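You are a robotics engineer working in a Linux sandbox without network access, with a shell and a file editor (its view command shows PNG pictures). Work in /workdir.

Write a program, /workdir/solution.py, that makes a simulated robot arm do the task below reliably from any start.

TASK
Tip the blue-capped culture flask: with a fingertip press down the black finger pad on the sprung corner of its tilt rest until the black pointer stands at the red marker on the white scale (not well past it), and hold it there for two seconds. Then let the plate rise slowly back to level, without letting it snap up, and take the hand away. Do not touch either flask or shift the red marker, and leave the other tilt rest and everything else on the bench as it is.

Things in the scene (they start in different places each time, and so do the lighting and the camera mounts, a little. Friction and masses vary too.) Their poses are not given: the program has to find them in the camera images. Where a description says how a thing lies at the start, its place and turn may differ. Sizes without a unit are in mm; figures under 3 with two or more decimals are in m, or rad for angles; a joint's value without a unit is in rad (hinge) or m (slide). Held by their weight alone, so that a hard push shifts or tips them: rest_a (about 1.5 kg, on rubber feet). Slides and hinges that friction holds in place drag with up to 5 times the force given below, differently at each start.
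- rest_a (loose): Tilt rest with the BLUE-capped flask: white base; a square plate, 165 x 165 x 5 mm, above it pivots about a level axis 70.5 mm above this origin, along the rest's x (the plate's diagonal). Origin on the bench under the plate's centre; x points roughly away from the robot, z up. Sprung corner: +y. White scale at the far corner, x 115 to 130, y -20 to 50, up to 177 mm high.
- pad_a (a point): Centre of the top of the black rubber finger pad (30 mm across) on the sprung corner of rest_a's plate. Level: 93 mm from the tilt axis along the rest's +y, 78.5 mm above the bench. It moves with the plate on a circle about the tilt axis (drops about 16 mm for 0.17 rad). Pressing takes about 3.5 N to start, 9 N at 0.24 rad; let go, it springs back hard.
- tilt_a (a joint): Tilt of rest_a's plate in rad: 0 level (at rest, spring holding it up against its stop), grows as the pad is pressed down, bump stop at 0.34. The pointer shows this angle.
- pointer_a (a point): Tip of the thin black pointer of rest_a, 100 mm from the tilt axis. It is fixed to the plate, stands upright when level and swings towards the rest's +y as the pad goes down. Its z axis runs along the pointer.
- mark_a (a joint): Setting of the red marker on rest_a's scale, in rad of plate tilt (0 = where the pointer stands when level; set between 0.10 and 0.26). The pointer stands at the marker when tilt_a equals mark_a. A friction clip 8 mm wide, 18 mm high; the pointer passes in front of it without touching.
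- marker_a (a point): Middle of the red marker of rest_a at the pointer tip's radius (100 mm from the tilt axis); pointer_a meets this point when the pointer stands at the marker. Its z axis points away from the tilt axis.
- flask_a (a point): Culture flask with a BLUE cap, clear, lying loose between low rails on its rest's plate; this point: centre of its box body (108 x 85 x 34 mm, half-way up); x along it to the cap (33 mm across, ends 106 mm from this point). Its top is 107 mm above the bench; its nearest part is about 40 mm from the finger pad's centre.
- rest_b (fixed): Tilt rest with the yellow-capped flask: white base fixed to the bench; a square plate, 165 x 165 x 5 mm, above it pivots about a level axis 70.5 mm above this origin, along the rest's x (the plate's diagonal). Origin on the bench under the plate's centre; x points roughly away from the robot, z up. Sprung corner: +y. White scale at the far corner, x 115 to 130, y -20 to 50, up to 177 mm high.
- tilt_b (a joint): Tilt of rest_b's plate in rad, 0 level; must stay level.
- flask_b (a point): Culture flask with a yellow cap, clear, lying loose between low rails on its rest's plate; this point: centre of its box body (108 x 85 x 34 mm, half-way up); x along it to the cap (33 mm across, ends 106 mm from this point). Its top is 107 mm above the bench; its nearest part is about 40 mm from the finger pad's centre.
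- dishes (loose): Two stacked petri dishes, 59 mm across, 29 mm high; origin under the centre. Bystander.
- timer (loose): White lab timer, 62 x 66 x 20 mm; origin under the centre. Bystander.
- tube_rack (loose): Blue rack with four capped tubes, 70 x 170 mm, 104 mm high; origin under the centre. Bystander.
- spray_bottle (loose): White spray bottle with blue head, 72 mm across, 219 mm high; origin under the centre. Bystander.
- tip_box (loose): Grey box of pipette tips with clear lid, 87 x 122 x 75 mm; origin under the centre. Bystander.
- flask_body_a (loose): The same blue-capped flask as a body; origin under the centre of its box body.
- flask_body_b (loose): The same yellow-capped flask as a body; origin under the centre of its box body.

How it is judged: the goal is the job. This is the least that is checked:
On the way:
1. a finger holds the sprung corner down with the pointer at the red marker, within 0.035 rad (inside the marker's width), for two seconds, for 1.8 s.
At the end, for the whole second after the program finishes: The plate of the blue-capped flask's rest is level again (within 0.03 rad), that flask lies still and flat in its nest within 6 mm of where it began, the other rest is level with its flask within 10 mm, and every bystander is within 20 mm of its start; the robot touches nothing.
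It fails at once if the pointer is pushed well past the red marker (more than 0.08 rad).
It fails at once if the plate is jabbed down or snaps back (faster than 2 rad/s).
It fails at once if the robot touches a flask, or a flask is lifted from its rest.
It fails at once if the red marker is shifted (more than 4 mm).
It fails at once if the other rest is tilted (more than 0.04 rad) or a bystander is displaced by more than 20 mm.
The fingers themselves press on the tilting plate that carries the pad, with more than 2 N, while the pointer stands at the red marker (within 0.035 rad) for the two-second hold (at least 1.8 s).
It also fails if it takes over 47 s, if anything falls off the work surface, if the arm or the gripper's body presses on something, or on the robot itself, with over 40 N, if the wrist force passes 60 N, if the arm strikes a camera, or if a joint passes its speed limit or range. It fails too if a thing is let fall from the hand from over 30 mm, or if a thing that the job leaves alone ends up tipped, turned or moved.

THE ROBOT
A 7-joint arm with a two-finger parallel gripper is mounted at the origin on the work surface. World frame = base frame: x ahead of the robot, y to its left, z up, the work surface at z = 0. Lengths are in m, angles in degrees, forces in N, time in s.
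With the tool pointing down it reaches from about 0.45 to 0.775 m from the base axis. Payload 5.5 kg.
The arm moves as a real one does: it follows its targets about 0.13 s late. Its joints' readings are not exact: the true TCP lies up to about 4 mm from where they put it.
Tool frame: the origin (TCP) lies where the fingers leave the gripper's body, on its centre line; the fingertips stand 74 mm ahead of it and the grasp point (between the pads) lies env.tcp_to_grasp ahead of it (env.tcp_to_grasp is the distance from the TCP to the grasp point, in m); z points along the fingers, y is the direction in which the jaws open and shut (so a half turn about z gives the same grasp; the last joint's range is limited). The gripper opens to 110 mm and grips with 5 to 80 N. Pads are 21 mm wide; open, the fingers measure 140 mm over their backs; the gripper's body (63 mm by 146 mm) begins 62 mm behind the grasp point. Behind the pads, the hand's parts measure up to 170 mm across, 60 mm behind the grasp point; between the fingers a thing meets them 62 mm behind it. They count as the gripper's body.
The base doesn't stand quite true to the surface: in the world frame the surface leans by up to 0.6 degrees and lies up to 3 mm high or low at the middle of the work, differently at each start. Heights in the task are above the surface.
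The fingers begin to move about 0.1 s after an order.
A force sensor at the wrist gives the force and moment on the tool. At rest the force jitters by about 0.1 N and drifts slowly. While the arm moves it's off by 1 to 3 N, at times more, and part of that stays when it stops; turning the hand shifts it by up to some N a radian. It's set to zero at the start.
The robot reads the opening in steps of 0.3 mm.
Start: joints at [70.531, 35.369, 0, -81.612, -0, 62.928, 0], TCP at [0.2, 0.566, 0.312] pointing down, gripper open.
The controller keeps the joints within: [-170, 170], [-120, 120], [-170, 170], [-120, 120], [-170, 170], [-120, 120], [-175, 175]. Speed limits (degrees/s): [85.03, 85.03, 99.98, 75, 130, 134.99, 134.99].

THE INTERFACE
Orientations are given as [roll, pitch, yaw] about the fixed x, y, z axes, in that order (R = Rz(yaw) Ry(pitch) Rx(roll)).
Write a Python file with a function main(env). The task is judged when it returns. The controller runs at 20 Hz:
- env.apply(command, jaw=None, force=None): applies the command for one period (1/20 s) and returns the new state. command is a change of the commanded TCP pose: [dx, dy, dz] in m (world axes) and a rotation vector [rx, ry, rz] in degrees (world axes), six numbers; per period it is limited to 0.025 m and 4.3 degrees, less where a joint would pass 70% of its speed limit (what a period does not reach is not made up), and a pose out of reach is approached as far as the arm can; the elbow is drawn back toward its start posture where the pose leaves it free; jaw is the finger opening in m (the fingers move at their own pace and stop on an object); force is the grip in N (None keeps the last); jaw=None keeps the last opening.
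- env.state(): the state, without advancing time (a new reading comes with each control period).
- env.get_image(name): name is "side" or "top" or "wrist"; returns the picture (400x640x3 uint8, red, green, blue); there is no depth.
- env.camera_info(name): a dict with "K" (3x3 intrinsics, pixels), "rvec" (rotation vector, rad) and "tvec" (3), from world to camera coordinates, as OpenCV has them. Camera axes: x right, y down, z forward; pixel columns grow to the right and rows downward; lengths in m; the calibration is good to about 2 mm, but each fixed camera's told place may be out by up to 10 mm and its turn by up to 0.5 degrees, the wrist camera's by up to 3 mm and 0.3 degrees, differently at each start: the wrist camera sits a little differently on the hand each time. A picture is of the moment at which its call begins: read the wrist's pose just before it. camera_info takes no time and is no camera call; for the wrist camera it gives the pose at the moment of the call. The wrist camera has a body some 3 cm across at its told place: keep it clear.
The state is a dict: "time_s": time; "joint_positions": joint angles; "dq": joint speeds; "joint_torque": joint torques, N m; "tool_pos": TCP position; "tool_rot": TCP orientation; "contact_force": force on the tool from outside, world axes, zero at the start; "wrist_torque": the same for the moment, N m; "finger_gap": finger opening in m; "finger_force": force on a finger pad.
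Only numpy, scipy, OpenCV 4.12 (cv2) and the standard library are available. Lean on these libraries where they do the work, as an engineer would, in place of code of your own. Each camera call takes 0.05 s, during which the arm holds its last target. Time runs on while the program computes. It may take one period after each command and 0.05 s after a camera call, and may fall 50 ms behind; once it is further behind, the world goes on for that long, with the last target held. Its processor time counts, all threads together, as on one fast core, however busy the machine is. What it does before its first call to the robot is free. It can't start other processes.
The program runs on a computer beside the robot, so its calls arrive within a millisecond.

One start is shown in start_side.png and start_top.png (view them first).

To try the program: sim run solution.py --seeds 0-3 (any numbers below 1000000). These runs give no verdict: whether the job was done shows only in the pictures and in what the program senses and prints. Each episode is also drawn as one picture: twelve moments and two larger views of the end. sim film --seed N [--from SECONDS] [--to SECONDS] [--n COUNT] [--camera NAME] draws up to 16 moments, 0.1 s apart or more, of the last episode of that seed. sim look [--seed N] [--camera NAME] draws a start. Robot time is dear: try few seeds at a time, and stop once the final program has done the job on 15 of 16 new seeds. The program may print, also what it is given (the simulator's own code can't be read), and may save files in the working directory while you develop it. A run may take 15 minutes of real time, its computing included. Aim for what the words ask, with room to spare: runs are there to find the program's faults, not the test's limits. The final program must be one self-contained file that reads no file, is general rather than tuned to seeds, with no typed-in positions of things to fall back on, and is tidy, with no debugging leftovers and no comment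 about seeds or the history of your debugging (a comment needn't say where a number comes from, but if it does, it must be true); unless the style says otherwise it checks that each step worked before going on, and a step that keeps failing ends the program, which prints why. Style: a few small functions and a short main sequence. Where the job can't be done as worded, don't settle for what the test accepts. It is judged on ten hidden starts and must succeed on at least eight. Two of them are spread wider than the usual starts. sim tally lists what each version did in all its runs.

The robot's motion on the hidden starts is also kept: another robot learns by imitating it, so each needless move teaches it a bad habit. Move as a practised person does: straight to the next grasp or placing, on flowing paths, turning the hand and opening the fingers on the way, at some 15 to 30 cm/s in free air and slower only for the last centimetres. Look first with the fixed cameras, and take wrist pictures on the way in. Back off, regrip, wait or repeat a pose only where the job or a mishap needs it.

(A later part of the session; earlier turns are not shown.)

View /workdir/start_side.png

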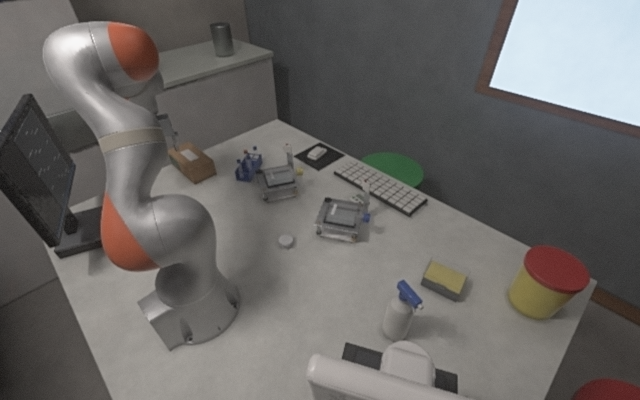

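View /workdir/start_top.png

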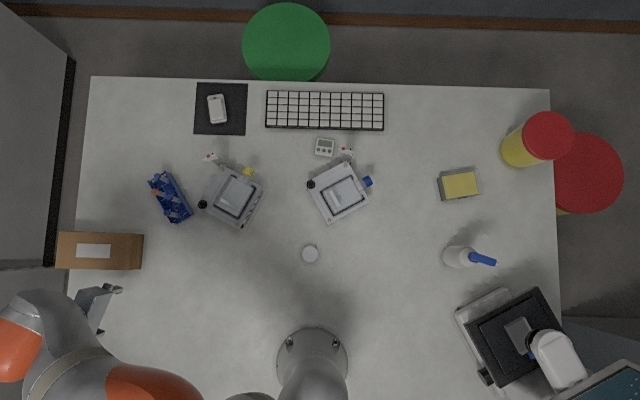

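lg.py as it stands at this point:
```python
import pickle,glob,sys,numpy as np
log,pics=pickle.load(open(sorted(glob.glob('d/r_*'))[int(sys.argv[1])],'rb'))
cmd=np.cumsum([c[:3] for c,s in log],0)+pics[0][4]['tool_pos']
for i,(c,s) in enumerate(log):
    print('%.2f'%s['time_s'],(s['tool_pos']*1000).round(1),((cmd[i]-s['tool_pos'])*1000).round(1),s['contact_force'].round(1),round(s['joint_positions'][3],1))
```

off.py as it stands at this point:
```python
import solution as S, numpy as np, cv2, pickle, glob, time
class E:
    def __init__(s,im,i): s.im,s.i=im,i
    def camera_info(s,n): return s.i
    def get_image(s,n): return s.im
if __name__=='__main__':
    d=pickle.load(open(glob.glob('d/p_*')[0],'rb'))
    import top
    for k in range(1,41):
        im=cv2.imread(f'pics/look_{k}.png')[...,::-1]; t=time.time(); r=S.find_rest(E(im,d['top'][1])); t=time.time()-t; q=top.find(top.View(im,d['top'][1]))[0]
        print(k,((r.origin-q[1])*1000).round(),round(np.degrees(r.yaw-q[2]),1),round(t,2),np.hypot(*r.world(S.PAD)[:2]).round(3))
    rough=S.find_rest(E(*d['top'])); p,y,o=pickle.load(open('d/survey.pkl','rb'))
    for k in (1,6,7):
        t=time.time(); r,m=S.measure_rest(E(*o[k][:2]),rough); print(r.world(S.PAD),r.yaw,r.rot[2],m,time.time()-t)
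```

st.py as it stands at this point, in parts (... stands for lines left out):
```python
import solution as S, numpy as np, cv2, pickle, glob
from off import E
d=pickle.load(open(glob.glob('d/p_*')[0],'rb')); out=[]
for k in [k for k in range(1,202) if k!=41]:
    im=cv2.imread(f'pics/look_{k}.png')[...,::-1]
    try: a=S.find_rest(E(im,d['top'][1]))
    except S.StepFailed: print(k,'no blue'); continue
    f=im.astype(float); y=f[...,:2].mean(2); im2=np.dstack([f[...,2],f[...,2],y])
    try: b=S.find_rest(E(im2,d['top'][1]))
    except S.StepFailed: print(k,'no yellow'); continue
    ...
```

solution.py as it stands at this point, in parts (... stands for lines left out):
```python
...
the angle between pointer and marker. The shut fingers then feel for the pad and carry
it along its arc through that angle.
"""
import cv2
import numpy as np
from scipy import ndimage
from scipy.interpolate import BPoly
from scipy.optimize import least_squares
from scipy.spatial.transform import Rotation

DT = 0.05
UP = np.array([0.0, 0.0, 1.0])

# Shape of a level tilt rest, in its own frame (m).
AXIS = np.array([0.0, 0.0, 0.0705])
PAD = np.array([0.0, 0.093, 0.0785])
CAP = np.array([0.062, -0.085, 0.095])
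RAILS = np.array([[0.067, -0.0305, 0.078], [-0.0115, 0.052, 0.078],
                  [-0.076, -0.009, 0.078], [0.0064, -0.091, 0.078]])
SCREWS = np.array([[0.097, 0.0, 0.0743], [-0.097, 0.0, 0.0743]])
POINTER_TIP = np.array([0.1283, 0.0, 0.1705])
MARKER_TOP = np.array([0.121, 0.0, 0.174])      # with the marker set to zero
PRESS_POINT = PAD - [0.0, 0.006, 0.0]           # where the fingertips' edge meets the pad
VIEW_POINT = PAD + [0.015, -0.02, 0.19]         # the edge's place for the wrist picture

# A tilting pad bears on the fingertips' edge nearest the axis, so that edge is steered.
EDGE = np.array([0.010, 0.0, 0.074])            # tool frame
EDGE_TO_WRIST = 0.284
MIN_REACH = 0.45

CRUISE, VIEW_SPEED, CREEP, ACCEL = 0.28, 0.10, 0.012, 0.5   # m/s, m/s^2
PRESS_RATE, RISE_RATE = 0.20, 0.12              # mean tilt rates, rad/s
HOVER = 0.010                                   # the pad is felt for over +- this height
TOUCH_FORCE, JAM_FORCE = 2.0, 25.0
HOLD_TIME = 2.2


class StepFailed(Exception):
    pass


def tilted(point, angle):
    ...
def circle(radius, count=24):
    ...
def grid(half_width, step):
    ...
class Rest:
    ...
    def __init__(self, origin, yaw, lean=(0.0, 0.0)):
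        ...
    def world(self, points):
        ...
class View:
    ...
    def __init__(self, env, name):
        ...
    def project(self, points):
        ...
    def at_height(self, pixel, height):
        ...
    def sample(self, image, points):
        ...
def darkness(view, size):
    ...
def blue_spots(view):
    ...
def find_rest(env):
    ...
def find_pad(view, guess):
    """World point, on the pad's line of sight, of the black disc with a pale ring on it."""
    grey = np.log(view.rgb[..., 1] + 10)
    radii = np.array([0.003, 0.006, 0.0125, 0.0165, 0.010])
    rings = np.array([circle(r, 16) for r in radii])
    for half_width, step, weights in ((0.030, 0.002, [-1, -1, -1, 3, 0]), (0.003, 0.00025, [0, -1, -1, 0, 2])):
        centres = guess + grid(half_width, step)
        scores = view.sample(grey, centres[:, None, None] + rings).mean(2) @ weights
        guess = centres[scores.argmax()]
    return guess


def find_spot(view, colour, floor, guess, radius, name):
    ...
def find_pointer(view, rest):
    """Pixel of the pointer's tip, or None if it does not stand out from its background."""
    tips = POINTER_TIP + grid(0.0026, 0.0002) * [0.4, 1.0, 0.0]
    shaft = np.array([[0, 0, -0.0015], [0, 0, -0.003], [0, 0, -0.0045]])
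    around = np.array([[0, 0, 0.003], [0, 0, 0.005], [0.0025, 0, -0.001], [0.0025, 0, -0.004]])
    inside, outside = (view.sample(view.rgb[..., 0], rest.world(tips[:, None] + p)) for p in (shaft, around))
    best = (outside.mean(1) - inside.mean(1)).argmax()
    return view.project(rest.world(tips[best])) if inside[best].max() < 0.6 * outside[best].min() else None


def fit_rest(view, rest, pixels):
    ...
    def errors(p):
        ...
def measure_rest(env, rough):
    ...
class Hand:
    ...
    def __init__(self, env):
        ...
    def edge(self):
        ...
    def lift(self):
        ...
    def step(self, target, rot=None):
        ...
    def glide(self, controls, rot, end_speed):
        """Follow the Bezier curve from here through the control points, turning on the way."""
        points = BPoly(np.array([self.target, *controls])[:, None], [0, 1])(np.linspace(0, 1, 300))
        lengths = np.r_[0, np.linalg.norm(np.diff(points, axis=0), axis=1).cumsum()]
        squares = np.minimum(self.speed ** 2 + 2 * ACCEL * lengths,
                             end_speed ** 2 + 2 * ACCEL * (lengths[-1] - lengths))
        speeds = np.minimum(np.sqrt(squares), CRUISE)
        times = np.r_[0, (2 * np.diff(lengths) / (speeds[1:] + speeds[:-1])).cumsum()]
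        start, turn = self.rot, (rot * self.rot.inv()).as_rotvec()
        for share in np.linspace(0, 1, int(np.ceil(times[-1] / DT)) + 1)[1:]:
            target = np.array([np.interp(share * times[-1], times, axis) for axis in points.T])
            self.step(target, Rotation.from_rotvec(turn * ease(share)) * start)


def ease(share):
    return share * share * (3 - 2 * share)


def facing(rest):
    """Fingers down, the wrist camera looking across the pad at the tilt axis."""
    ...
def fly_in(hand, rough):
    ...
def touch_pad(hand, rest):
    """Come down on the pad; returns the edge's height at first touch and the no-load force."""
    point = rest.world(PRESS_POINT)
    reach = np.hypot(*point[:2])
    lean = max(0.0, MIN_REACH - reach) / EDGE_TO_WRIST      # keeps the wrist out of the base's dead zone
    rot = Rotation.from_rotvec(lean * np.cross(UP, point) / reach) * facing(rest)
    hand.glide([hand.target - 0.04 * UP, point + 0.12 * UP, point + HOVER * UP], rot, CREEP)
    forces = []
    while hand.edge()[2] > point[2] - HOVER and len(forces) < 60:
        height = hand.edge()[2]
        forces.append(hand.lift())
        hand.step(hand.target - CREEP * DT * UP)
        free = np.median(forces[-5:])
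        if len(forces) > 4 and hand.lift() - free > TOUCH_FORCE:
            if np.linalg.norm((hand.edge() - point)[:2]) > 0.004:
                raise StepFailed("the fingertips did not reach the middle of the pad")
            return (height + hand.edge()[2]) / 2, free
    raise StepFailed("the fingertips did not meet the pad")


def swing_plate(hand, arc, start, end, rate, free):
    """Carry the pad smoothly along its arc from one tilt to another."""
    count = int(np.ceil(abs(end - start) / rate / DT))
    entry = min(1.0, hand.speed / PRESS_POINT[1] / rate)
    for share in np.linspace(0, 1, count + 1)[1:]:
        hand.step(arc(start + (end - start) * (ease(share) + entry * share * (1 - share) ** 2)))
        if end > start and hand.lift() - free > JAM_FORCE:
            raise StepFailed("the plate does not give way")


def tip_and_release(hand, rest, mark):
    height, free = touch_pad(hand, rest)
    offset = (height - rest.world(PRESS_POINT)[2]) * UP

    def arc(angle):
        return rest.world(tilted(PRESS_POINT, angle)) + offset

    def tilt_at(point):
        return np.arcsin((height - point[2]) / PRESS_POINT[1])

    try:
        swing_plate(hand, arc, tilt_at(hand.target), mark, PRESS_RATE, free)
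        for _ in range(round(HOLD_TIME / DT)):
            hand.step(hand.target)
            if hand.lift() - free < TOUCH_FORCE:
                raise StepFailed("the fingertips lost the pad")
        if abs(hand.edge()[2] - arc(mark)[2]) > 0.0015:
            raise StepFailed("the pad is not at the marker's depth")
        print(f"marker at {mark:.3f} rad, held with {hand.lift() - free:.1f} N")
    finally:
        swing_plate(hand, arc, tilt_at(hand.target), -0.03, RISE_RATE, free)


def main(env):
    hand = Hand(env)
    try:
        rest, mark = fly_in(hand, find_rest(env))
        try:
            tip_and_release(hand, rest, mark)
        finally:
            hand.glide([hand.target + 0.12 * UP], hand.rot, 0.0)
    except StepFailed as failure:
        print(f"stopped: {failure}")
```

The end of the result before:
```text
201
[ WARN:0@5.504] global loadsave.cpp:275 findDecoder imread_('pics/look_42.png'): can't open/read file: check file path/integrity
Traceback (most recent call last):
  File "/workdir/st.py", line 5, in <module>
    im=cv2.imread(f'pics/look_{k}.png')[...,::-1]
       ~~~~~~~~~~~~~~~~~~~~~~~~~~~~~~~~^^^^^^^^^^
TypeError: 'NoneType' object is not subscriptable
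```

```bash
cd /workdir; ls pics | grep look | sort -V | tr '\n' ' '; sed -i 's/\[k for k in range(1,202) if k!=41\]/[*range(1,41),*range(100,260)]/' st.py; python3 st.py
```

```text
look_1.png look_2.png look_3.png look_4.png look_5.png look_6.png look_7.png look_8.png look_9.png look_10.png look_11.png look_12.png look_13.png look_14.png look_15.png look_16.png look_17.png look_18.png look_19.png look_20.png look_21.png look_22.png look_23.png look_24.png look_25.png look_26.png look_27.png look_28.png look_29.png look_30.png look_31.png look_32.png look_33.png look_34.png look_35.png look_36.png look_37.png look_38.png look_39.png look_40.png look_41.png look_43.png look_44.png look_45.png look_46.png look_47.png look_48.png look_49.png look_50.png look_51.png look_52.png look_53.png look_54.png look_55.png look_56.png look_57.png look_58.png look_59.png look_60.png look_61.png look_62.png look_63.png look_64.png look_65.png look_66.png look_67.png look_68.png look_69.png look_70.png look_71.png look_72.png look_73.png look_74.png look_75.png look_76.png look_77.png look_78.png look_79.png look_80.png look_81.png look_82.png look_83.png look_84.png look_85.png look_86.png look_87.png look_88.png look_89.png look_90.png look_91.png look_92.png look_93.png look_94.png look_95.png look_96.png look_97.png look_98.png look_99.png look_100.png look_101.png look_102.png look_103.png look_104.png look_105.png look_106.png look_107.png look_108.png look_109.png look_110.png look_111.png look_112.png look_113.png look_114.png look_115.png look_116.png look_117.png look_118.png look_119.png look_120.png look_121.png look_122.png look_123.png look_124.png look_125.png look_126.png look_127.png look_128.png look_129.png look_130.png look_131.png look_132.png look_133.png look_134.png look_135.png look_136.png look_137.png look_138.png look_139.png look_140.png look_141.png look_142.png look_143.png look_144.png look_145.png look_146.png look_147.png look_148.png look_149.png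 look_150.png look_151.png look_152.png look_153.png look_154.png look_155.png look_156.png look_157.png look_158.png look_159.png look_160.png look_161.png look_162.png look_163.png look_164.png look_165.png look_166.png look_167.png look_168.png look_169.png look_170.png look_171.png look_172.png look_173.png look_174.png look_175.png look_176.png look_177.png look_178.png look_179.png look_180.png look_181.png look_182.png look_183.png look_184.png look_185.png look_186.png look_187.png look_188.png look_189.png look_190.png look_191.png look_192.png look_193.png look_194.png look_195.png look_196.png look_197.png look_198.png look_199.png look_200.png look_201.png look_202.png 
[ WARN:0@19.399] global loadsave.cpp:275 findDecoder imread_('pics/look_203.png'): can't open/read file: check file path/integrity
Traceback (most recent call last):
  File "/workdir/st.py", line 5, in <module>
    im=cv2.imread(f'pics/look_{k}.png')[...,::-1]
       ~~~~~~~~~~~~~~~~~~~~~~~~~~~~~~~~^^^^^^^^^^
TypeError: 'NoneType' object is not subscriptable
```

```bash
cd /workdir; sed -i 's/range(100,260)/range(43,203)/' st.py; python3 st.py
```

```text
[  1.      0.092   0.049   0.233   0.367  -0.378 -26.      0.377  -0.356 -56.      0.425]
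[202.      0.683   0.793   0.631   0.615   0.33   26.      0.675   0.344  52.      0.691]
[[167.      0.092   0.097   0.261   0.54   -0.14  -22.      0.445   0.103   2.      0.578]
 [ 85.      0.092   0.049   0.324   0.591  -0.126  24.      0.428   0.154 -22.      0.554]
 [ 72.      0.108   0.141   0.31    0.564  -0.152  20.      0.537   0.157 -20.      0.536]
 [103.      0.126   0.115   0.321   0.515  -0.213   6.      0.486   0.107 -18.      0.52 ]
 [166.      0.127   0.083   0.291   0.54   -0.161 -10.      0.497   0.127 -10.      0.561]
 [  5.      0.135   0.146   0.348   0.457  -0.149 -12.      0.595   0.17  -52.      0.48 ]
 [ 73.      0.145   0.106   0.313   0.515  -0.131  -6.      0.483   0.181 -12.      0.526]
 [178.      0.153   0.11    0.325   0.563  -0.233 -22.      0.605   0.089 -28.      0.616]]
[[ 85.      0.092   0.049   0.324   0.591  -0.126  24.      0.428   0.154 -22.      0.554]
 [166.      0.127   0.083   0.291   0.54   -0.161 -10.      0.497   0.127 -10.      0.561]
 [167.      0.092   0.097   0.261   0.54   -0.14  -22.      0.445   0.103   2.      0.578]
 [ 73.      0.145   0.106   0.313   0.515  -0.131  -6.      0.483   0.181 -12.      0.526]
 [178.      0.153   0.11    0.325   0.563  -0.233 -22.      0.605   0.089 -28.      0.616]]
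[[156.      0.189   0.247   0.3     0.412  -0.102  -8.      0.619   0.114 -38.      0.425]
 [ 77.      0.361   0.394   0.49    0.415  -0.263  14.      0.597   0.192 -12.      0.429]
 [  1.      0.284   0.319   0.442   0.464  -0.14   22.      0.542   0.295 -14.      0.433]
 [145.      0.307   0.429   0.283   0.416   0.089   8.      0.513  -0.176   8.      0.442]]
[[ 47.      0.454   0.578   0.449   0.564   0.251 -22.      0.628  -0.194 -10.      0.688]
 [ 55.      0.444   0.566   0.442   0.572   0.235 -26.      0.476  -0.196 -16.      0.691]
 [ 10.      0.354   0.473   0.372   0.615   0.157 -20.      0.53   -0.205  -2.      0.691]]
[[  9.      0.213   0.285   0.233   0.469  -0.071  16.      0.607   0.118   2.      0.443]
 [ 70.      0.211   0.321   0.234   0.509   0.111  20.      0.441  -0.113  16.      0.516]
 [ 93.      0.326   0.445   0.261   0.544   0.158 -10.      0.513  -0.101 -30.      0.613]]
```

```bash
cd /workdir; python3 - <<'E'
import pickle,glob,numpy as np
for f in sorted(glob.glob('d/r_*')):
    log,p=pickle.load(open(f,'rb')); dq=np.abs([s['dq'] for c,s in log])/[85,85,100,75,130,135,135]; i=dq.max(1).argmax()
    print(dq.max(0).round(2),log[i][1]['time_s'],log[i][1]['tool_pos'].round(3),min(s['joint_positions'][3] for c,s in log).round())
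s=open('solution.py').read()
def rep(a,b):
    global s
    assert s.count(a)==1,a
    s=s.replace(a,b)
rep("[[0, 0, -0.0015], [0, 0, -0.003], [0, 0, -0.0045]]","[[0, 0, -0.0003], [0, 0, -0.0018], [0, 0, -0.0033]]")
rep("[[0, 0, 0.003], [0, 0, 0.005],","[[0, 0, 0.003], [0, 0, 0.0045],")
rep("(0.003, 0.00025,","(0.004, 0.00025,")
rep("PRESS_RATE, RISE_RATE =","TURN_RATE = 0.55                                # the hand's highest mean rate, rad/s\nPRESS_RATE, RISE_RATE =")
rep("TOUCH_FORCE, JAM_FORCE = 2.0, 25.0\nHOLD_TIME = 2.2","GIVE = 0.0006                                   # travel lost in pad and arm under load\nTOUCH_FORCE, JAM_FORCE = 2.0, 25.0              # N\nHOLD_TIME = 2.2                                 # s")
rep("        for share in np.linspace(0, 1, int(np.ceil(times[-1] / DT)) + 1)[1:]:","        duration = max(times[-1], np.linalg.norm(turn) / TURN_RATE)\n        for share in np.linspace(0, 1, int(np.ceil(duration / DT)) + 1)[1:]:")
a=s.index("def swing_plate")
s=s[:a]+'''def press_and_hold(contact, mark):
    hand = contact.hand
    for _ in contact.swing(mark, PRESS_RATE):
        if contact.load() > JAM_FORCE:
            raise StepFailed("the plate does not give way")
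    for _ in range(round(HOLD_TIME / DT)):
        hand.step(hand.target)
        if contact.load() < TOUCH_FORCE:
            raise StepFailed("the fingertips lost the pad")
    tilt = contact.tilt(hand.edge())
    if abs(tilt - mark) > 0.015:
        raise StepFailed("the pad is not at the marker's depth")
    print(f"marker at {mark:.3f} rad, pad held at {tilt:.3f} rad with {contact.load():.1f} N")


def let_rise(contact):
    """Ease the pad up and off; it has to follow the fingertips all the way to level."""
    last = contact.tilt(contact.hand.edge())
    for _ in contact.swing(-0.035, RISE_RATE):
        if contact.load() > TOUCH_FORCE:
            last = contact.tilt(contact.hand.edge())
    if abs(last) > 0.025:
        raise StepFailed("the plate did not come back to level")
    print(f"pad let go at {last:.3f} rad")


def tip_plate(hand, rest, mark):
    contact = touch_pad(hand, rest)
    try:
        press_and_hold(contact, mark)
    finally:
        let_rise(contact)


def main(env):
    hand = Hand(env)
    try:
        rest, mark = fly_in(hand, find_rest(env))
        try:
            tip_plate(hand, rest, mark)
        finally:
            hand.glide([hand.target + 0.12 * UP], hand.rot, 0.0)
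    except StepFailed as failure:
        print(f"stopped: {failure}")
'''
rep('''"""Come down on the pad; returns the edge's height at first touch and the no-load force."""''','''"""Come down on the pad, creeping over the last centimetre until it is felt."""''')
rep("return (height + hand.edge()[2]) / 2, free","return Contact(hand, rest, (height + hand.edge()[2]) / 2, free)")
rep("def ease(share):",'''class Contact:
    """The fingertips on the pad, first felt at a known height and no-load force."""

    def __init__(self, hand, rest, height, free):
        self.hand, self.rest, self.free = hand, rest, free
        self.level = height - GIVE

    def load(self):
        return self.hand.lift() - self.free

    def place(self, angle):
        """Where the edge stands when the plate is tilted by this angle."""
        offset = self.level - self.rest.world(PRESS_POINT)[2]
        return self.rest.world(tilted(PRESS_POINT, angle)) + offset * UP

    def tilt(self, edge):
        """The plate's tilt with the edge at this point."""
        return brentq(lambda angle: self.place(angle)[2] - edge[2], -0.5, 0.5)

    def swing(self, end, rate):
        """Carry the pad smoothly along its arc to a tilt, yielding after each period."""
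        start = self.tilt(self.hand.target)
        entry = min(1.0, self.hand.speed / PRESS_POINT[1] / rate)
        for share in np.linspace(0, 1, int(np.ceil(abs(end - start) / rate / DT)) + 1)[1:]:
            self.hand.step(self.place(start + (end - start) * (ease(share) + entry * share * (1 - share) ** 2)))
            yield


def ease(share):''')
rep("import least_squares","import brentq, least_squares")
open('solution.py','w').write(s)
w=open('wrap.txt').read().replace('tip_and_release','tip_plate'); open('wrap.txt','w').write(w)
E
python3 an2.py 2; cat solution.py wrap.txt > dev.py; for s in 10 20 134 142 213 30; do sim run dev.py --seeds $s | grep -v drawn; done; python3 an.py 6 2>/dev/null; python3 an2.py 6
```

View /workdir/d/m.png

```text
[0.29 0.18 0.04 0.38 0.02 0.22 0.17] 2.1083 [0.532 0.376 0.356] -83.0
[0.34 0.35 0.11 0.27 0.05 0.24 0.41] 2.2667 [0.398 0.202 0.346] -115.0
[0.3  0.22 0.04 0.32 0.02 0.19 0.2 ] 2.375 [0.551 0.281 0.356] -87.0
[0.32 0.26 0.05 0.21 0.02 0.25 0.23] 2.2583 [0.459 0.229 0.355] -103.0
[0.35 0.29 0.08 0.26 0.03 0.27 0.29] 2.9583 [0.464 0.012 0.356] -110.0
[0.35 0.27 0.07 0.27 0.02 0.28 0.33] 3.225 [ 0.469 -0.053  0.356] -109.0
3180 mark 0.149 pointer end beyond line 2.80 width 2.15 bench shift [ 0.1 -0. ] 0.9 finger edge [-12.8  -9.7  74. ]
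3544 mark 0.201 pointer end beyond line 1.40 width 1.95 bench shift [-0.  -0.2] 0.93 finger edge [-9.4 -9.6 74. ]
3666 mark 0.232 pointer end beyond line 1.80 width 2.30 bench shift [-0.1 -0.2] 0.93 finger edge [-15.4  -9.8  74. ]
3832 mark 0.253 pointer end beyond line 1.65 width 1.90 bench shift [-0.1 -0.4] 0.9 finger edge [-10.5  -9.7  74. ]
seed 10: ran (15.25 s, 0.05 s of it while the program computed)
  peaks (forces smoothed over 0.04 s; joint_speed as a share of its limit): {'wrist_N': 10.7, 'joint_speed': 0.37}
  printed:
    marker at 0.250 rad, pad held at 0.245 rad with 10.5 N
    pad let go at -0.001 rad
    1799223291426
1 run
seed 20: ran (16.1 s)
  peaks (forces smoothed over 0.04 s; joint_speed as a share of its limit): {'wrist_N': 9.69, 'joint_speed': 0.62}
  printed:
    marker at 0.226 rad, pad held at 0.225 rad with 9.3 N
    pad let go at -0.004 rad
    1799223303991
1 run
seed 134: ran (14.15 s)
  peaks (forces smoothed over 0.04 s; joint_speed as a share of its limit): {'wrist_N': 6.66, 'joint_speed': 0.57}
  printed:
    marker at 0.103 rad, pad held at 0.102 rad with 6.4 N
    pad let go at -0.003 rad
    1799223315935
1 run
seed 142: ran (14.35 s)
  peaks (forces smoothed over 0.04 s; joint_speed as a share of its limit): {'wrist_N': 7.81, 'joint_speed': 0.69}
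  printed:
    marker at 0.137 rad, pad held at 0.136 rad with 7.4 N
    pad let go at 0.000 rad
    1799223328035
1 run
seed 213: ran (15.75 s)
  peaks (forces smoothed over 0.04 s; joint_speed as a share of its limit): {'wrist_N': 10.4, 'joint_speed': 0.38}
  printed:
    marker at 0.259 rad, pad held at 0.257 rad with 10.3 N
    pad let go at -0.007 rad
    1799223339593
1 run
seed 30: ran (13.96 s, 0.06 s of it while the program computed)
  peaks (forces smoothed over 0.04 s; joint_speed as a share of its limit): {'wrist_N': 9.88, 'joint_speed': 0.36}
  printed:
    marker at 0.218 rad, pad held at 0.215 rad with 9.5 N
    pad let go at -0.004 rad
    1799223350641
1 run
1426 mark 0.250 (no ptr 0.251) res 0.3 | side tilt 0.218 (area 67/67) end 0.001 | WRIST tilt 0.212 (cc 0.36) err -0.038 | ref marker x 122.7 y 26.0 cam y 39.9 | lean [-0.011  0.004] top err [-4.  1.  2.] r 0.659
3991 mark 0.226 (no ptr 0.235) res 0.2 | side tilt 0.233 (area 84/83) end 0.009 | WRIST tilt 0.220 (cc 0.78) err -0.006 | ref marker x 121.4 y 23.9 cam y 38.7 | lean [ 0.003 -0.005] top err [ 3. 10.  3.] r 0.468
5935 mark 0.103 (no ptr 0.103) res 0.3 | side tilt 0.101 (area 90/88) end -0.000 | WRIST tilt 0.101 (cc 0.72) err -0.002 | ref marker x 122.7 y 12.1 cam y 40.2 | lean [-0.002  0.006] top err [ 4. 14. -3.] r 0.421
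8035 mark 0.137 (no ptr 0.136) res 0.1 | side tilt 0.141 (area 70/66) end -0.003 | WRIST tilt 0.137 (cc 0.70) err -0.000 | ref marker x 122.1 y 13.8 cam y 41.7 | lean [-0.     0.004] top err [ 8. -7.  0.] r 0.538
9593 mark 0.259 (no ptr 0.254) res 0.2 | side tilt 0.248 (area 81/81) end 0.017 | WRIST tilt 0.247 (cc 0.62) err -0.012 | ref marker x 122.8 y 27.1 cam y 39.7 | lean [0.004 0.002] top err [13. -5.  2.] r 0.426
0641 mark 0.218 (no ptr 0.225) res 0.3 | side tilt 0.212 (area 62/61) end 0.008 | WRIST tilt 0.229 (cc 0.60) err +0.011 | ref marker x 121.8 y 23.9 cam y 38.7 | lean [ 0.002 -0.005] top err [13.  5. -5.] r 0.592
1426 mark 0.250 pointer end beyond line 1.85 width 2.10 bench shift [-0.1 -0.6] 0.94 finger edge [-10.1  -9.6  74. ]
3991 mark 0.226 pointer end beyond line 2.00 width 1.90 bench shift [-0.  -0.4] 0.85 finger edge [-10.9  -9.7  74. ]
5935 mark 0.103 pointer end beyond line 1.85 width 2.40 bench shift [-0.1 -0. ] 0.9 finger edge [-16.7  -9.8  74.6]
8035 mark 0.137 pointer end beyond line 1.85 width 2.15 bench shift [-0.1 -0.2] 0.83 finger edge [-9.  -9.6 74. ]
9593 mark 0.259 pointer end beyond line 1.70 width 2.00 bench shift [-0.   1.6] 0.84 finger edge [-10.8  -9.7  73.4]
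0641 mark 0.218 pointer end beyond line 2.50 width 1.85 bench shift [-0.1 -0.2] 0.82 finger edge [-10.1  -9.6  74. ]
```

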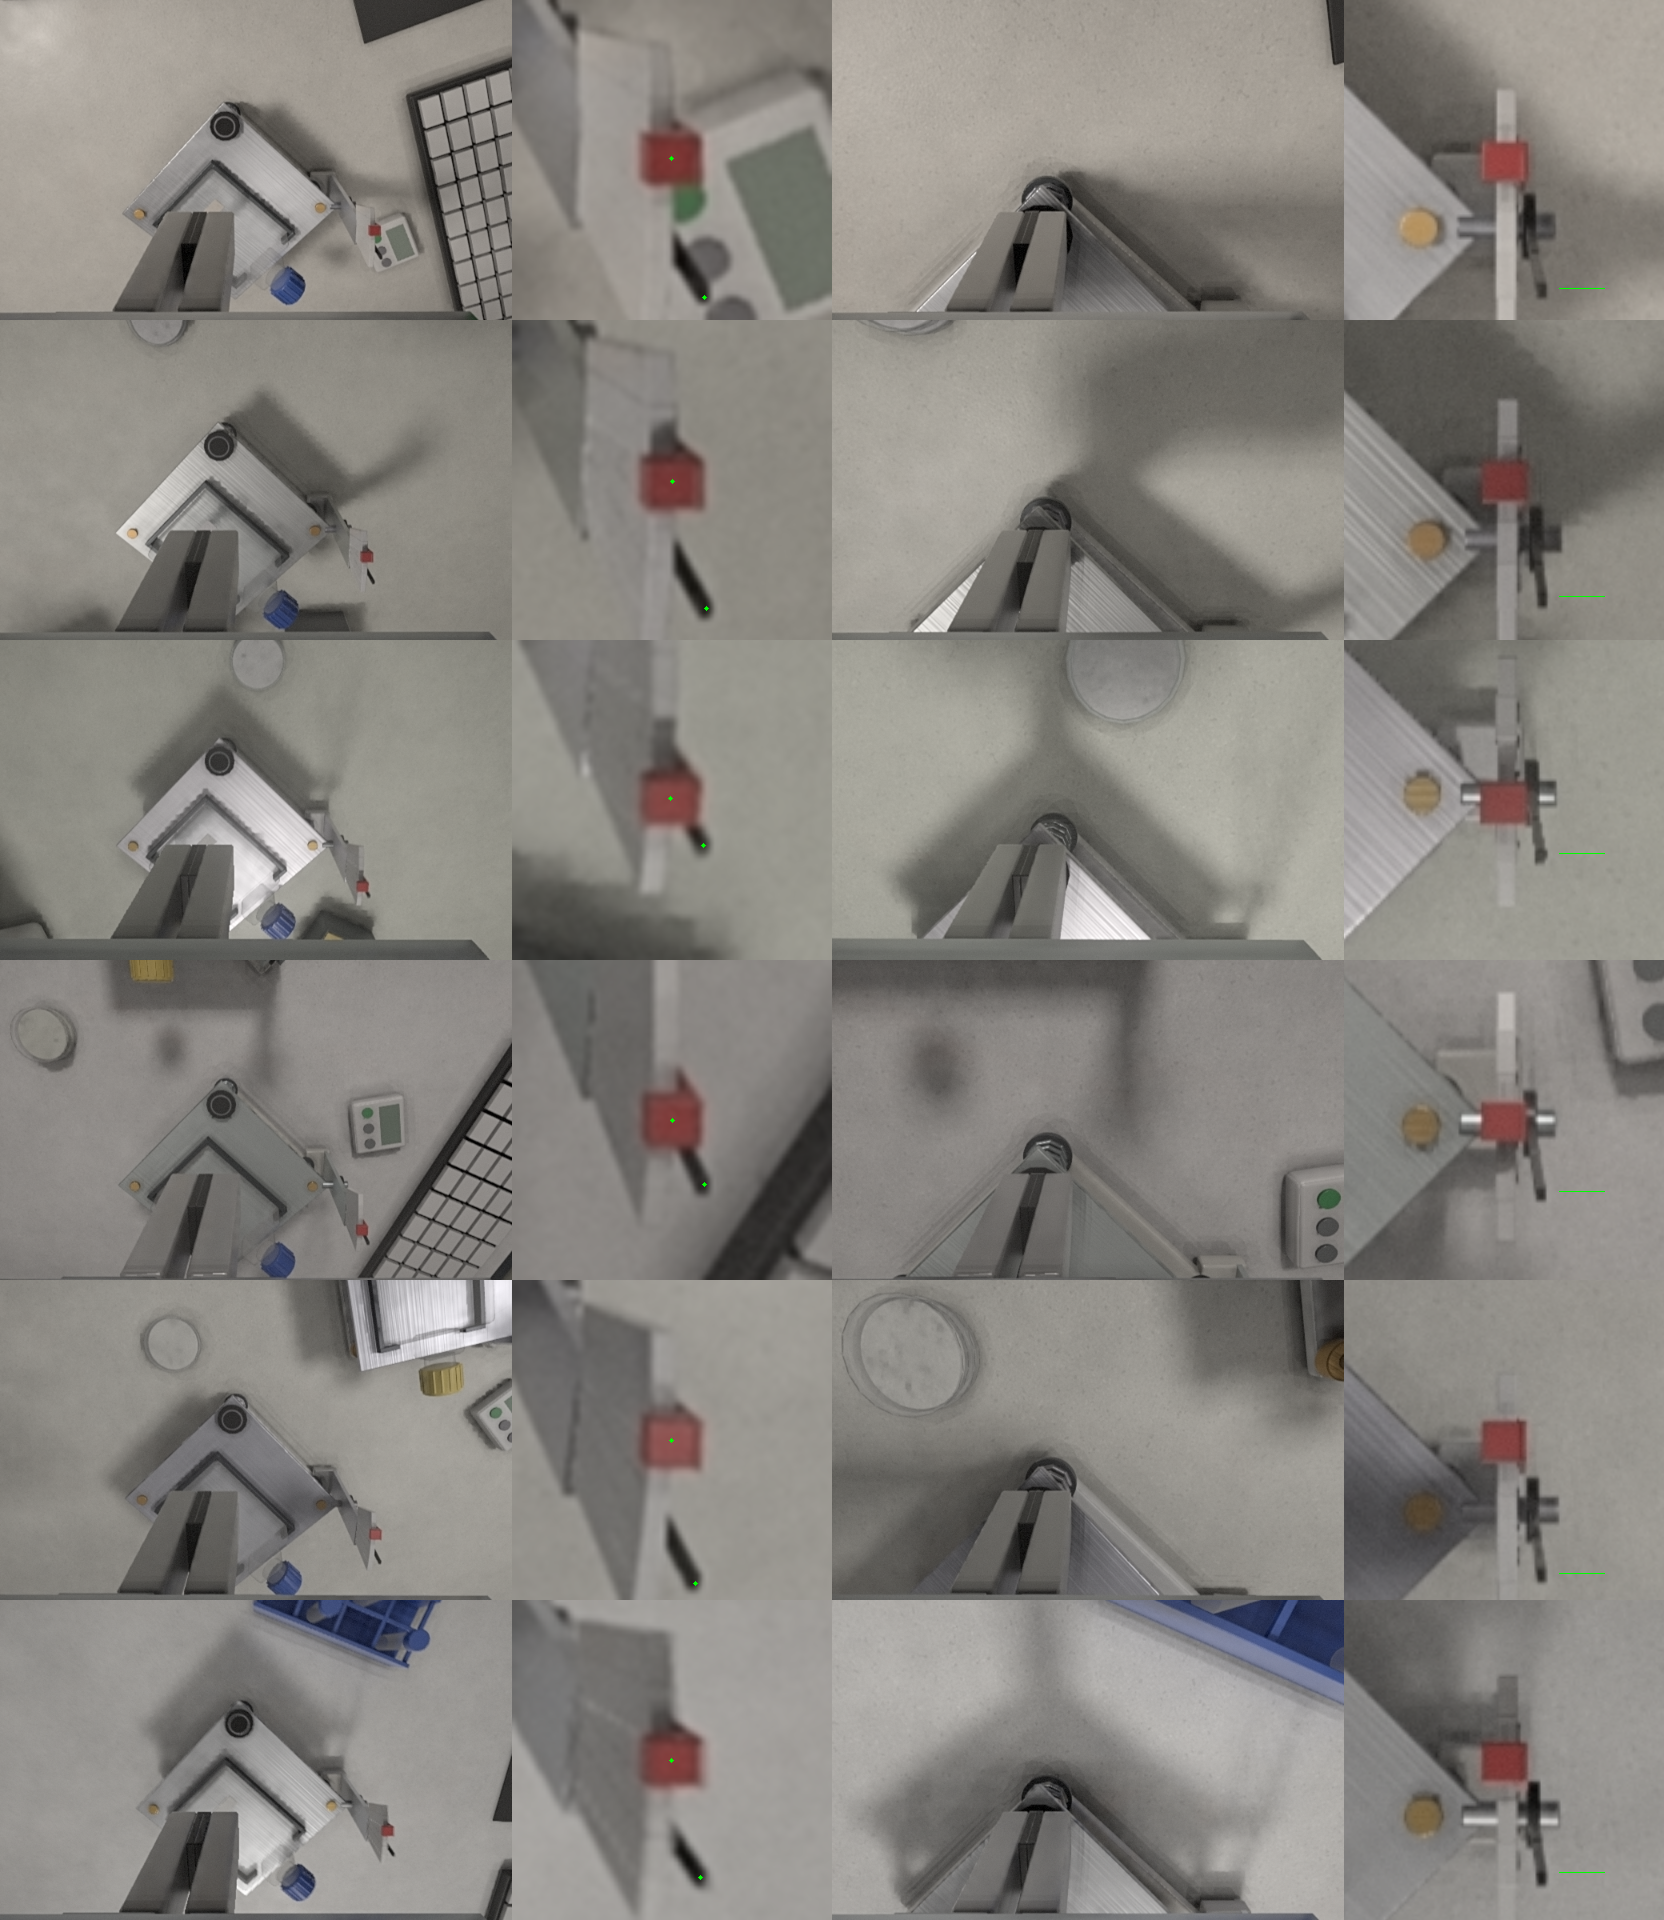

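```bash
cd /workdir; python3 lg.py 6 | awk '$1>3.2 && $1<10.5' | awk 'NR<75 || NR%3==0'; python3 -c "
import cv2,numpy as np
cv2.imwrite('d/z.png',np.vstack([cv2.imread(f'd/lh_{k}.png') for k in (1426,9593,'0641')]))"
```

View /workdir/d/z.png

```text
3.25 [618.5 242.7 271.9] [ -3.6   4.6 -32.2] [-0.6  0.6  0.4] -69.1
3.30 [617.1 244.7 259.1] [ -3.1   3.9 -31.9] [-1.2  0.7 -0.3] -69.8
3.35 [615.9 246.5 246.2] [ -2.5   3.  -30.5] [-0.3  0.2 -1.4] -70.4
3.40 [614.9 247.8 233.7] [ -2.    2.3 -28.3] [ 0.2  0.1 -1. ] -70.9
3.45 [614.1 248.9 222. ] [ -1.4   1.7 -25.8] [ 0.3  0.1 -1.3] -71.3
3.50 [613.4 249.6 211.3] [ -1.    1.2 -23.1] [-0.6  0.  -1.2] -71.6
3.55 [613.  250.2 201.6] [ -0.7   0.8 -20.4] [-0.1  0.3 -1.7] -71.8
3.60 [612.7 250.5 193.1] [ -0.5   0.6 -17.6] [ 0.  -0.1 -1.2] -72.0
3.65 [612.5 250.8 185.7] [ -0.3   0.3 -14.8] [ 0.3 -0.  -1. ] -72.2
3.70 [612.3 250.9 179.4] [ -0.2   0.2 -11.9] [-0.5 -0.  -0.2] -72.3
3.75 [612.2 251.  174.2] [-0.1  0.1 -9. ] [ 0.5 -0.7 -0.2] -72.3
3.80 [612.1 251.1 170.2] [ 0.   0.1 -6.2] [-0.  -0.6 -0.4] -72.4
3.85 [612.1 251.1 167.3] [ 0.1  0.1 -3.9] [ 0.1 -0.6 -0.7] -72.4
3.90 [612.1 251.1 165.4] [ 0.1  0.  -2.6] [-0.1 -0.1 -0.5] -72.4
3.95 [612.1 251.1 164.2] [ 0.1  0.  -2. ] [ 0.3  0.  -0.1] -72.4
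4.00 [612.1 251.1 163.3] [ 0.   0.  -1.7] [ 0.2  0.2 -0.3] -72.4
4.05 [612.1 251.1 162.6] [ 0.   0.  -1.6] [ 0.1  0.  -0.2] -72.4
4.10 [612.1 251.1 162. ] [ 0.   0.  -1.5] [ 0.1  0.2 -0.1] -72.4
4.15 [612.1 251.2 161.3] [ 0.   0.  -1.5] [ 0.  -0.   0.1] -72.4
4.20 [612.1 251.2 160.7] [ 0.   0.  -1.5] [-0.1 -0.   0.1] -72.4
4.25 [612.1 251.2 160.1] [ 0.   0.  -1.5] [-0.1  0.   0. ] -72.4
4.30 [612.1 251.2 159.5] [-0.   0.  -1.5] [-0.2  0.1  0.3] -72.4
4.35 [612.1 251.2 158.9] [ 0.   0.  -1.5] [-0.1  0.  -0.1] -72.4
4.40 [612.1 251.2 158.3] [-0.   0.  -1.5] [-0.  -0.1  0.2] -72.4
4.45 [612.1 251.2 157.7] [-0.   0.  -1.5] [-0.1 -0.4  0.1] -72.4
4.50 [612.1 251.2 157.1] [ 0.   0.  -1.5] [-0.3 -0.2  0.1] -72.4
4.55 [612.1 251.2 156.5] [ 0.   0.  -1.5] [-0.1 -0.3  0.1] -72.4
4.60 [612.1 251.2 155.9] [-0.   0.  -1.5] [ 0.1 -0.5  0.1] -72.4
4.65 [612.1 251.2 155.3] [-0.  -0.  -1.5] [-0.5 -0.1  3.6] -72.4
4.70 [612.1 251.2 154.8] [ 0.   0.1 -1.6] [-1.2 -0.1  3.8] -72.4
4.75 [612.2 251.3 154.2] [-0.   0.1 -1.8] [-1.1 -0.1  4.2] -72.4
4.80 [612.2 251.3 153.6] [-0.   0.1 -2. ] [-1.3 -0.4  4.5] -72.4
4.85 [612.2 251.4 152.9] [-0.   0.1 -2.2] [-1.  -0.4  5. ] -72.4
4.90 [612.2 251.4 152.1] [-0.   0.1 -2.4] [-1.6 -0.3  5.2] -72.4
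4.95 [612.2 251.5 151.2] [-0.   0.1 -2.6] [-1.1 -0.4  5.2] -72.4
5.00 [612.2 251.5 150.3] [-0.1  0.1 -2.8] [-1.5 -0.5  5.7] -72.4
5.05 [612.2 251.5 149.3] [-0.1  0.  -2.9] [-1.4 -0.7  5.8] -72.4
5.10 [612.2 251.6 148.2] [-0.1 -0.  -3. ] [-1.4 -0.7  5.9] -72.4
5.15 [612.2 251.6 147.1] [-0.1 -0.  -3.1] [-1.8 -0.8  6.4] -72.4
5.20 [612.2 251.6 146. ] [-0.1 -0.1 -3.1] [-1.7 -0.3  6.7] -72.4
5.25 [612.2 251.6 144.9] [-0.1 -0.1 -3.1] [-1.6 -0.6  7.2] -72.4
5.30 [612.2 251.5 143.7] [-0.2 -0.2 -3.1] [-1.3 -0.9  7.6] -72.4
5.35 [612.2 251.5 142.6] [-0.2 -0.2 -3.1] [-1.4 -0.7  7.6] -72.4
5.40 [612.1 251.4 141.5] [-0.2 -0.2 -3. ] [-1.2 -0.6  8. ] -72.4
5.45 [612.1 251.4 140.4] [-0.2 -0.2 -2.9] [-1.4 -0.7  8.1] -72.4
5.50 [612.1 251.3 139.4] [-0.2 -0.3 -2.7] [-1.3 -0.5  8.6] -72.4
5.55 [612.  251.2 138.4] [-0.2 -0.3 -2.6] [-1.7 -0.5  8.9] -72.4
5.60 [612.  251.1 137.5] [-0.2 -0.3 -2.4] [-1.6 -0.4  9.5] -72.5
5.65 [612.  251.1 136.6] [-0.2 -0.3 -2.2] [-1.7 -0.5  9.6] -72.5
5.70 [611.9 251.  135.9] [-0.2 -0.2 -1.9] [-1.7 -0.6  9.7] -72.5
5.75 [611.9 250.9 135.2] [-0.2 -0.2 -1.6] [-1.7 -0.6 10. ] -72.5
5.80 [611.9 250.8 134.7] [-0.2 -0.2 -1.3] [-1.9 -0.7 10.1] -72.5
5.85 [611.9 250.8 134.3] [-0.2 -0.1 -1. ] [-1.7 -0.7 10.1] -72.5
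5.90 [611.8 250.7 134. ] [-0.2 -0.1 -0.7] [-1.8 -0.4 10.3] -72.5
5.95 [611.8 250.7 133.8] [-0.1 -0.1 -0.5] [-1.7 -0.6 10.4] -72.5
6.00 [611.8 250.7 133.7] [-0.1 -0.1 -0.5] [-1.7 -0.5 10.4] -72.5
6.05 [611.8 250.7 133.7] [-0.1 -0.1 -0.4] [-1.7 -0.6 10.4] -72.5
6.10 [611.8 250.7 133.7] [-0.1 -0.1 -0.4] [-1.9 -0.7 10.4] -72.5
6.15 [611.8 250.7 133.7] [-0.1 -0.1 -0.4] [-1.8 -0.7 10.6] -72.5
6.20 [611.8 250.7 133.7] [-0.1 -0.1 -0.4] [-1.9 -0.6 10.5] -72.5
6.25 [611.8 250.7 133.7] [-0.1 -0.1 -0.4] [-1.8 -0.5 10.4] -72.5
6.30 [611.8 250.7 133.7] [-0.1 -0.1 -0.4] [-1.9 -0.6 10.4] -72.5
6.40 [611.8 250.7 133.7] [-0.1 -0.1 -0.4] [-1.8 -0.5 10.5] -72.5
6.50 [611.8 250.7 133.7] [-0.2 -0.  -0.4] [-1.8 -0.8 10.6] -72.5
6.60 [611.8 250.6 133.7] [-0.2 -0.  -0.4] [-1.6 -1.  10.6] -72.5
6.70 [611.9 250.6 133.7] [-0.2 -0.  -0.4] [-1.6 -1.2 10.6] -72.5
6.75 [611.9 250.6 133.7] [-0.2 -0.  -0.4] [-1.4 -1.1 10.6] -72.5
6.80 [611.9 250.6 133.7] [-0.2 -0.  -0.4] [-1.5 -1.3 10.5] -72.5
6.90 [611.9 250.6 133.7] [-0.2 -0.  -0.4] [-1.7 -1.2 10.5] -72.5
7.00 [611.9 250.6 133.7] [-0.2 -0.  -0.4] [-1.6 -1.3 10.6] -72.5
7.05 [611.9 250.6 133.7] [-0.2 -0.  -0.4] [-1.6 -1.2 10.6] -72.5
7.10 [611.9 250.6 133.7] [-0.2 -0.  -0.4] [-1.7 -1.2 10.5] -72.5
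7.15 [611.9 250.6 133.7] [-0.2 -0.  -0.4] [-1.5 -1.1 10.4] -72.5
7.20 [611.8 250.7 133.7] [-0.2 -0.  -0.4] [-1.7 -1.2 10.4] -72.5
7.25 [611.8 250.7 133.7] [-0.2 -0.  -0.4] [-1.7 -1.1 10.5] -72.5
7.40 [611.8 250.7 133.7] [-0.1 -0.1 -0.4] [-1.8 -0.6 10.6] -72.5
7.55 [611.8 250.7 133.7] [-0.1 -0.1 -0.4] [-1.7 -0.7 10.6] -72.5
7.70 [611.8 250.7 133.7] [-0.1 -0.1 -0.4] [-1.9 -0.8 10.5] -72.5
7.85 [611.8 250.7 133.7] [-0.1 -0.1 -0.4] [-1.8 -0.7 10.6] -72.5
8.00 [611.8 250.7 133.7] [-0.1 -0.1 -0.4] [-1.8 -0.8 10.5] -72.5
8.15 [611.8 250.7 133.7] [-0.1 -0.  -0.3] [-1.8 -0.7 10.3] -72.5
8.30 [611.8 250.7 133.9] [-0.1  0.   0.1] [-1.9 -1.  10.3] -72.5
8.45 [611.9 250.8 134.6] [-0.1  0.1  0.5] [-1.7 -1.4  9.9] -72.5
8.60 [611.9 250.9 135.7] [-0.1  0.2  0.8] [-1.8 -1.5  9.8] -72.5
8.75 [612.  251.1 137.2] [-0.1  0.2  1.1] [-1.8 -1.6  8.9] -72.5
8.90 [612.1 251.2 139. ] [-0.   0.1  1.4] [-2.  -1.4  8.4] -72.4
9.05 [612.1 251.4 141.1] [-0.   0.1  1.5] [-1.6 -1.4  7.8] -72.4
9.20 [612.2 251.5 143.2] [-0.   0.1  1.6] [-1.5 -1.6  7. ] -72.4
9.35 [612.2 251.5 145.5] [-0.1  0.1  1.7] [-1.3 -1.7  6.1] -72.4
9.50 [612.2 251.5 147.8] [-0.1  0.   1.7] [-1.3 -1.8  5.7] -72.4
9.65 [612.2 251.4 150. ] [-0.1 -0.   1.6] [-1.3 -1.1  4.9] -72.4
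9.80 [612.2 251.3 152.1] [-0.1 -0.1  1.5] [-1.3 -1.7  4.5] -72.4
9.95 [612.2 251.2 154. ] [-0.1 -0.1  1.3] [-1.2 -1.1  3.8] -72.4
10.10 [612.1 251.1 155.6] [-0.1 -0.1  1. ] [-0.2 -0.1 -0.2] -72.4
10.25 [612.1 251.  156.8] [-0.  -0.1  0.8] [-0.2 -0.4  0. ] -72.5
10.40 [612.1 250.9 157.6] [-0.  -0.   0.4] [ 0.1  0.  -0.1] -72.5
```

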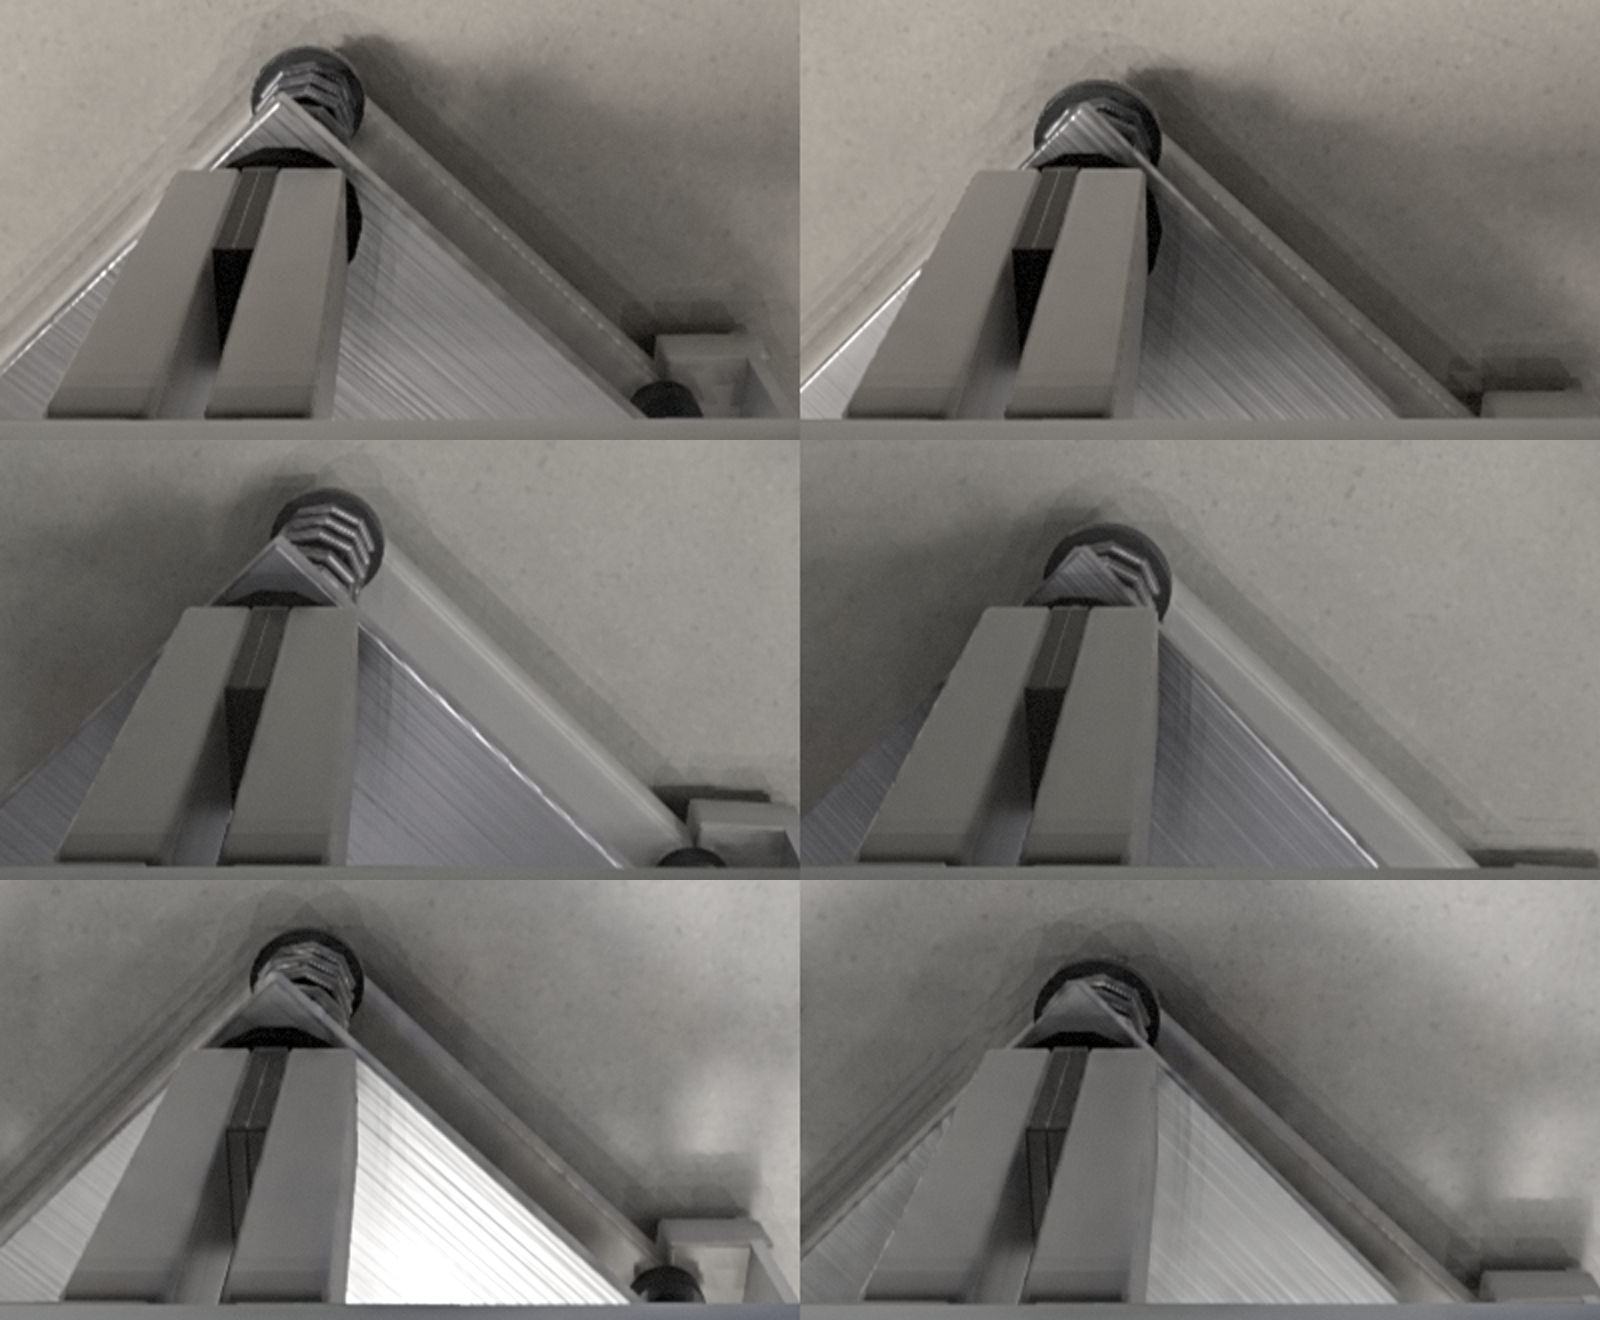

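```bash
cd /workdir; sed -i 's/\[\[0, 0, -0.0003\], \[0, 0, -0.0018\], \[0, 0, -0.0033\]\]/[[0, 0, -0.001], [0, 0, -0.0025], [0, 0, -0.004]]/; s/\[\[0, 0, 0.003\], \[0, 0, 0.0045\],/[[0, 0, 0.0012], [0, 0, 0.003],/' solution.py; python3 an2.py 2
cat > an3.py <<'E'
import pickle,glob,sys,numpy as np,cv2
import solution as S
from off import E
from scipy.optimize import brentq
for f in sorted(glob.glob('d/r_*'))[int(sys.argv[1]):]:
    log,pics=pickle.load(open(f,'rb'))
    g=lambda t,n:[p for p in pics if p[0]==t and p[1]==n]
    def V(t,n):
        ps=g(t,n); return S.View(E(np.mean([p[2] for p in ps],0),ps[0][3]),n)
    rough=S.find_rest(E(*g('own','top')[-1][2:4])); rest,mark=S.measure_rest(E(*g('own','wrist')[-1][2:4]),rough)
    L,H=V('level','wrist'),V('hold','wrist'); out=[]
    for x in (-.002,0,.002):
        def rim(v,th):
            u,r=v.project(rest.world(S.tilted(np.array([x,.108,.073]),th))); u=int(round(u)); r=int(round(r))
            c=cv2.resize(v.rgb[r-6:r+7,u-2:u+3].mean((1,2))[:,None],(1,130),interpolation=cv2.INTER_CUBIC).ravel()
            k=c[30:].argmin()+30; hi=np.median(c[max(k-60,0):k-25]); i=k-np.argmax(c[:k][::-1]>(hi+c[k])/2)
            return np.array([u,r-6.5+i/10]),c[k]/hi
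        (a,qa),(b,qb)=rim(L,0),rim(H,mark)
        P=(L.at_height(a,rest.world(np.array([0,.108,.073]))[2])-rest.origin)@rest.rot
        out.append((brentq(lambda t:H.project(rest.world(S.tilted(P,t)))[1]-b[1],-.2,.6),max(qa,qb)))
    o=np.array(out); print(f[-8:-4],'mark %.3f rim tilt'%mark,o[:,0].round(3),'err %+.3f'%(np.median(o[:,0])-mark),'darkness',o[:,1].max().round(2))
E
python3 an3.py 2
```

```text
3180 mark 0.159 pointer end beyond line 1.75 width 1.95 bench shift [ 0.1 -0.2] 0.9 finger edge [-12.8  -9.7  74. ]
3544 mark 0.210 pointer end beyond line 0.50 width 1.90 bench shift [-0.  -0.4] 0.93 finger edge [-9.4 -9.6 74. ]
3666 mark 0.240 pointer end beyond line 0.90 width 2.05 bench shift [-0.1 -0.4] 0.93 finger edge [-15.4  -9.8  74. ]
3832 mark 0.263 pointer end beyond line 0.60 width 1.75 bench shift [-0.1 -0.6] 0.9 finger edge [-10.5  -9.7  74. ]
1426 mark 0.253 pointer end beyond line 1.50 width 2.05 bench shift [-0.1 -0.6] 0.94 finger edge [-10.1  -9.6  74. ]
3991 mark 0.236 pointer end beyond line 0.90 width 1.80 bench shift [-0.  -0.6] 0.85 finger edge [-10.9  -9.7  74. ]
5935 mark 0.108 pointer end beyond line 1.20 width 2.45 bench shift [-0.1 -0.2] 0.9 finger edge [-16.7  -9.8  74.6]
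8035 mark 0.149 pointer end beyond line 0.60 width 1.90 bench shift [-0.1 -0.4] 0.82 finger edge [-9.  -9.6 74. ]
9593 mark 0.265 pointer end beyond line 1.00 width 1.90 bench shift [-0.   1.4] 0.85 finger edge [-10.8  -9.7  73.4]
0641 mark 0.223 pointer end beyond line 1.95 width 1.95 bench shift [-0.1 -0.2] 0.82 finger edge [-10.1  -9.6  74. ]
3180 mark 0.159 rim tilt [0.157 0.157 0.157] err -0.002 darkness 0.49
3544 mark 0.210 rim tilt [0.195 0.195 0.196] err -0.015 darkness 0.32
3666 mark 0.240 rim tilt [0.257 0.256 0.261] err +0.017 darkness 0.61
3832 mark 0.263 rim tilt [0.23  0.227 0.23 ] err -0.033 darkness 0.39
1426 mark 0.253 rim tilt [0.259 0.257 0.258] err +0.006 darkness 0.26
3991 mark 0.236 rim tilt [0.228 0.228 0.229] err -0.008 darkness 0.42
5935 mark 0.108 rim tilt [0.084 0.124 0.127] err +0.016 darkness 0.86
8035 mark 0.149 rim tilt [0.14  0.139 0.139] err -0.010 darkness 0.45
9593 mark 0.265 rim tilt [0.261 0.263 0.265] err -0.002 darkness 0.42
0641 mark 0.223 rim tilt [0.23  0.232 0.234] err +0.009 darkness 0.09
```

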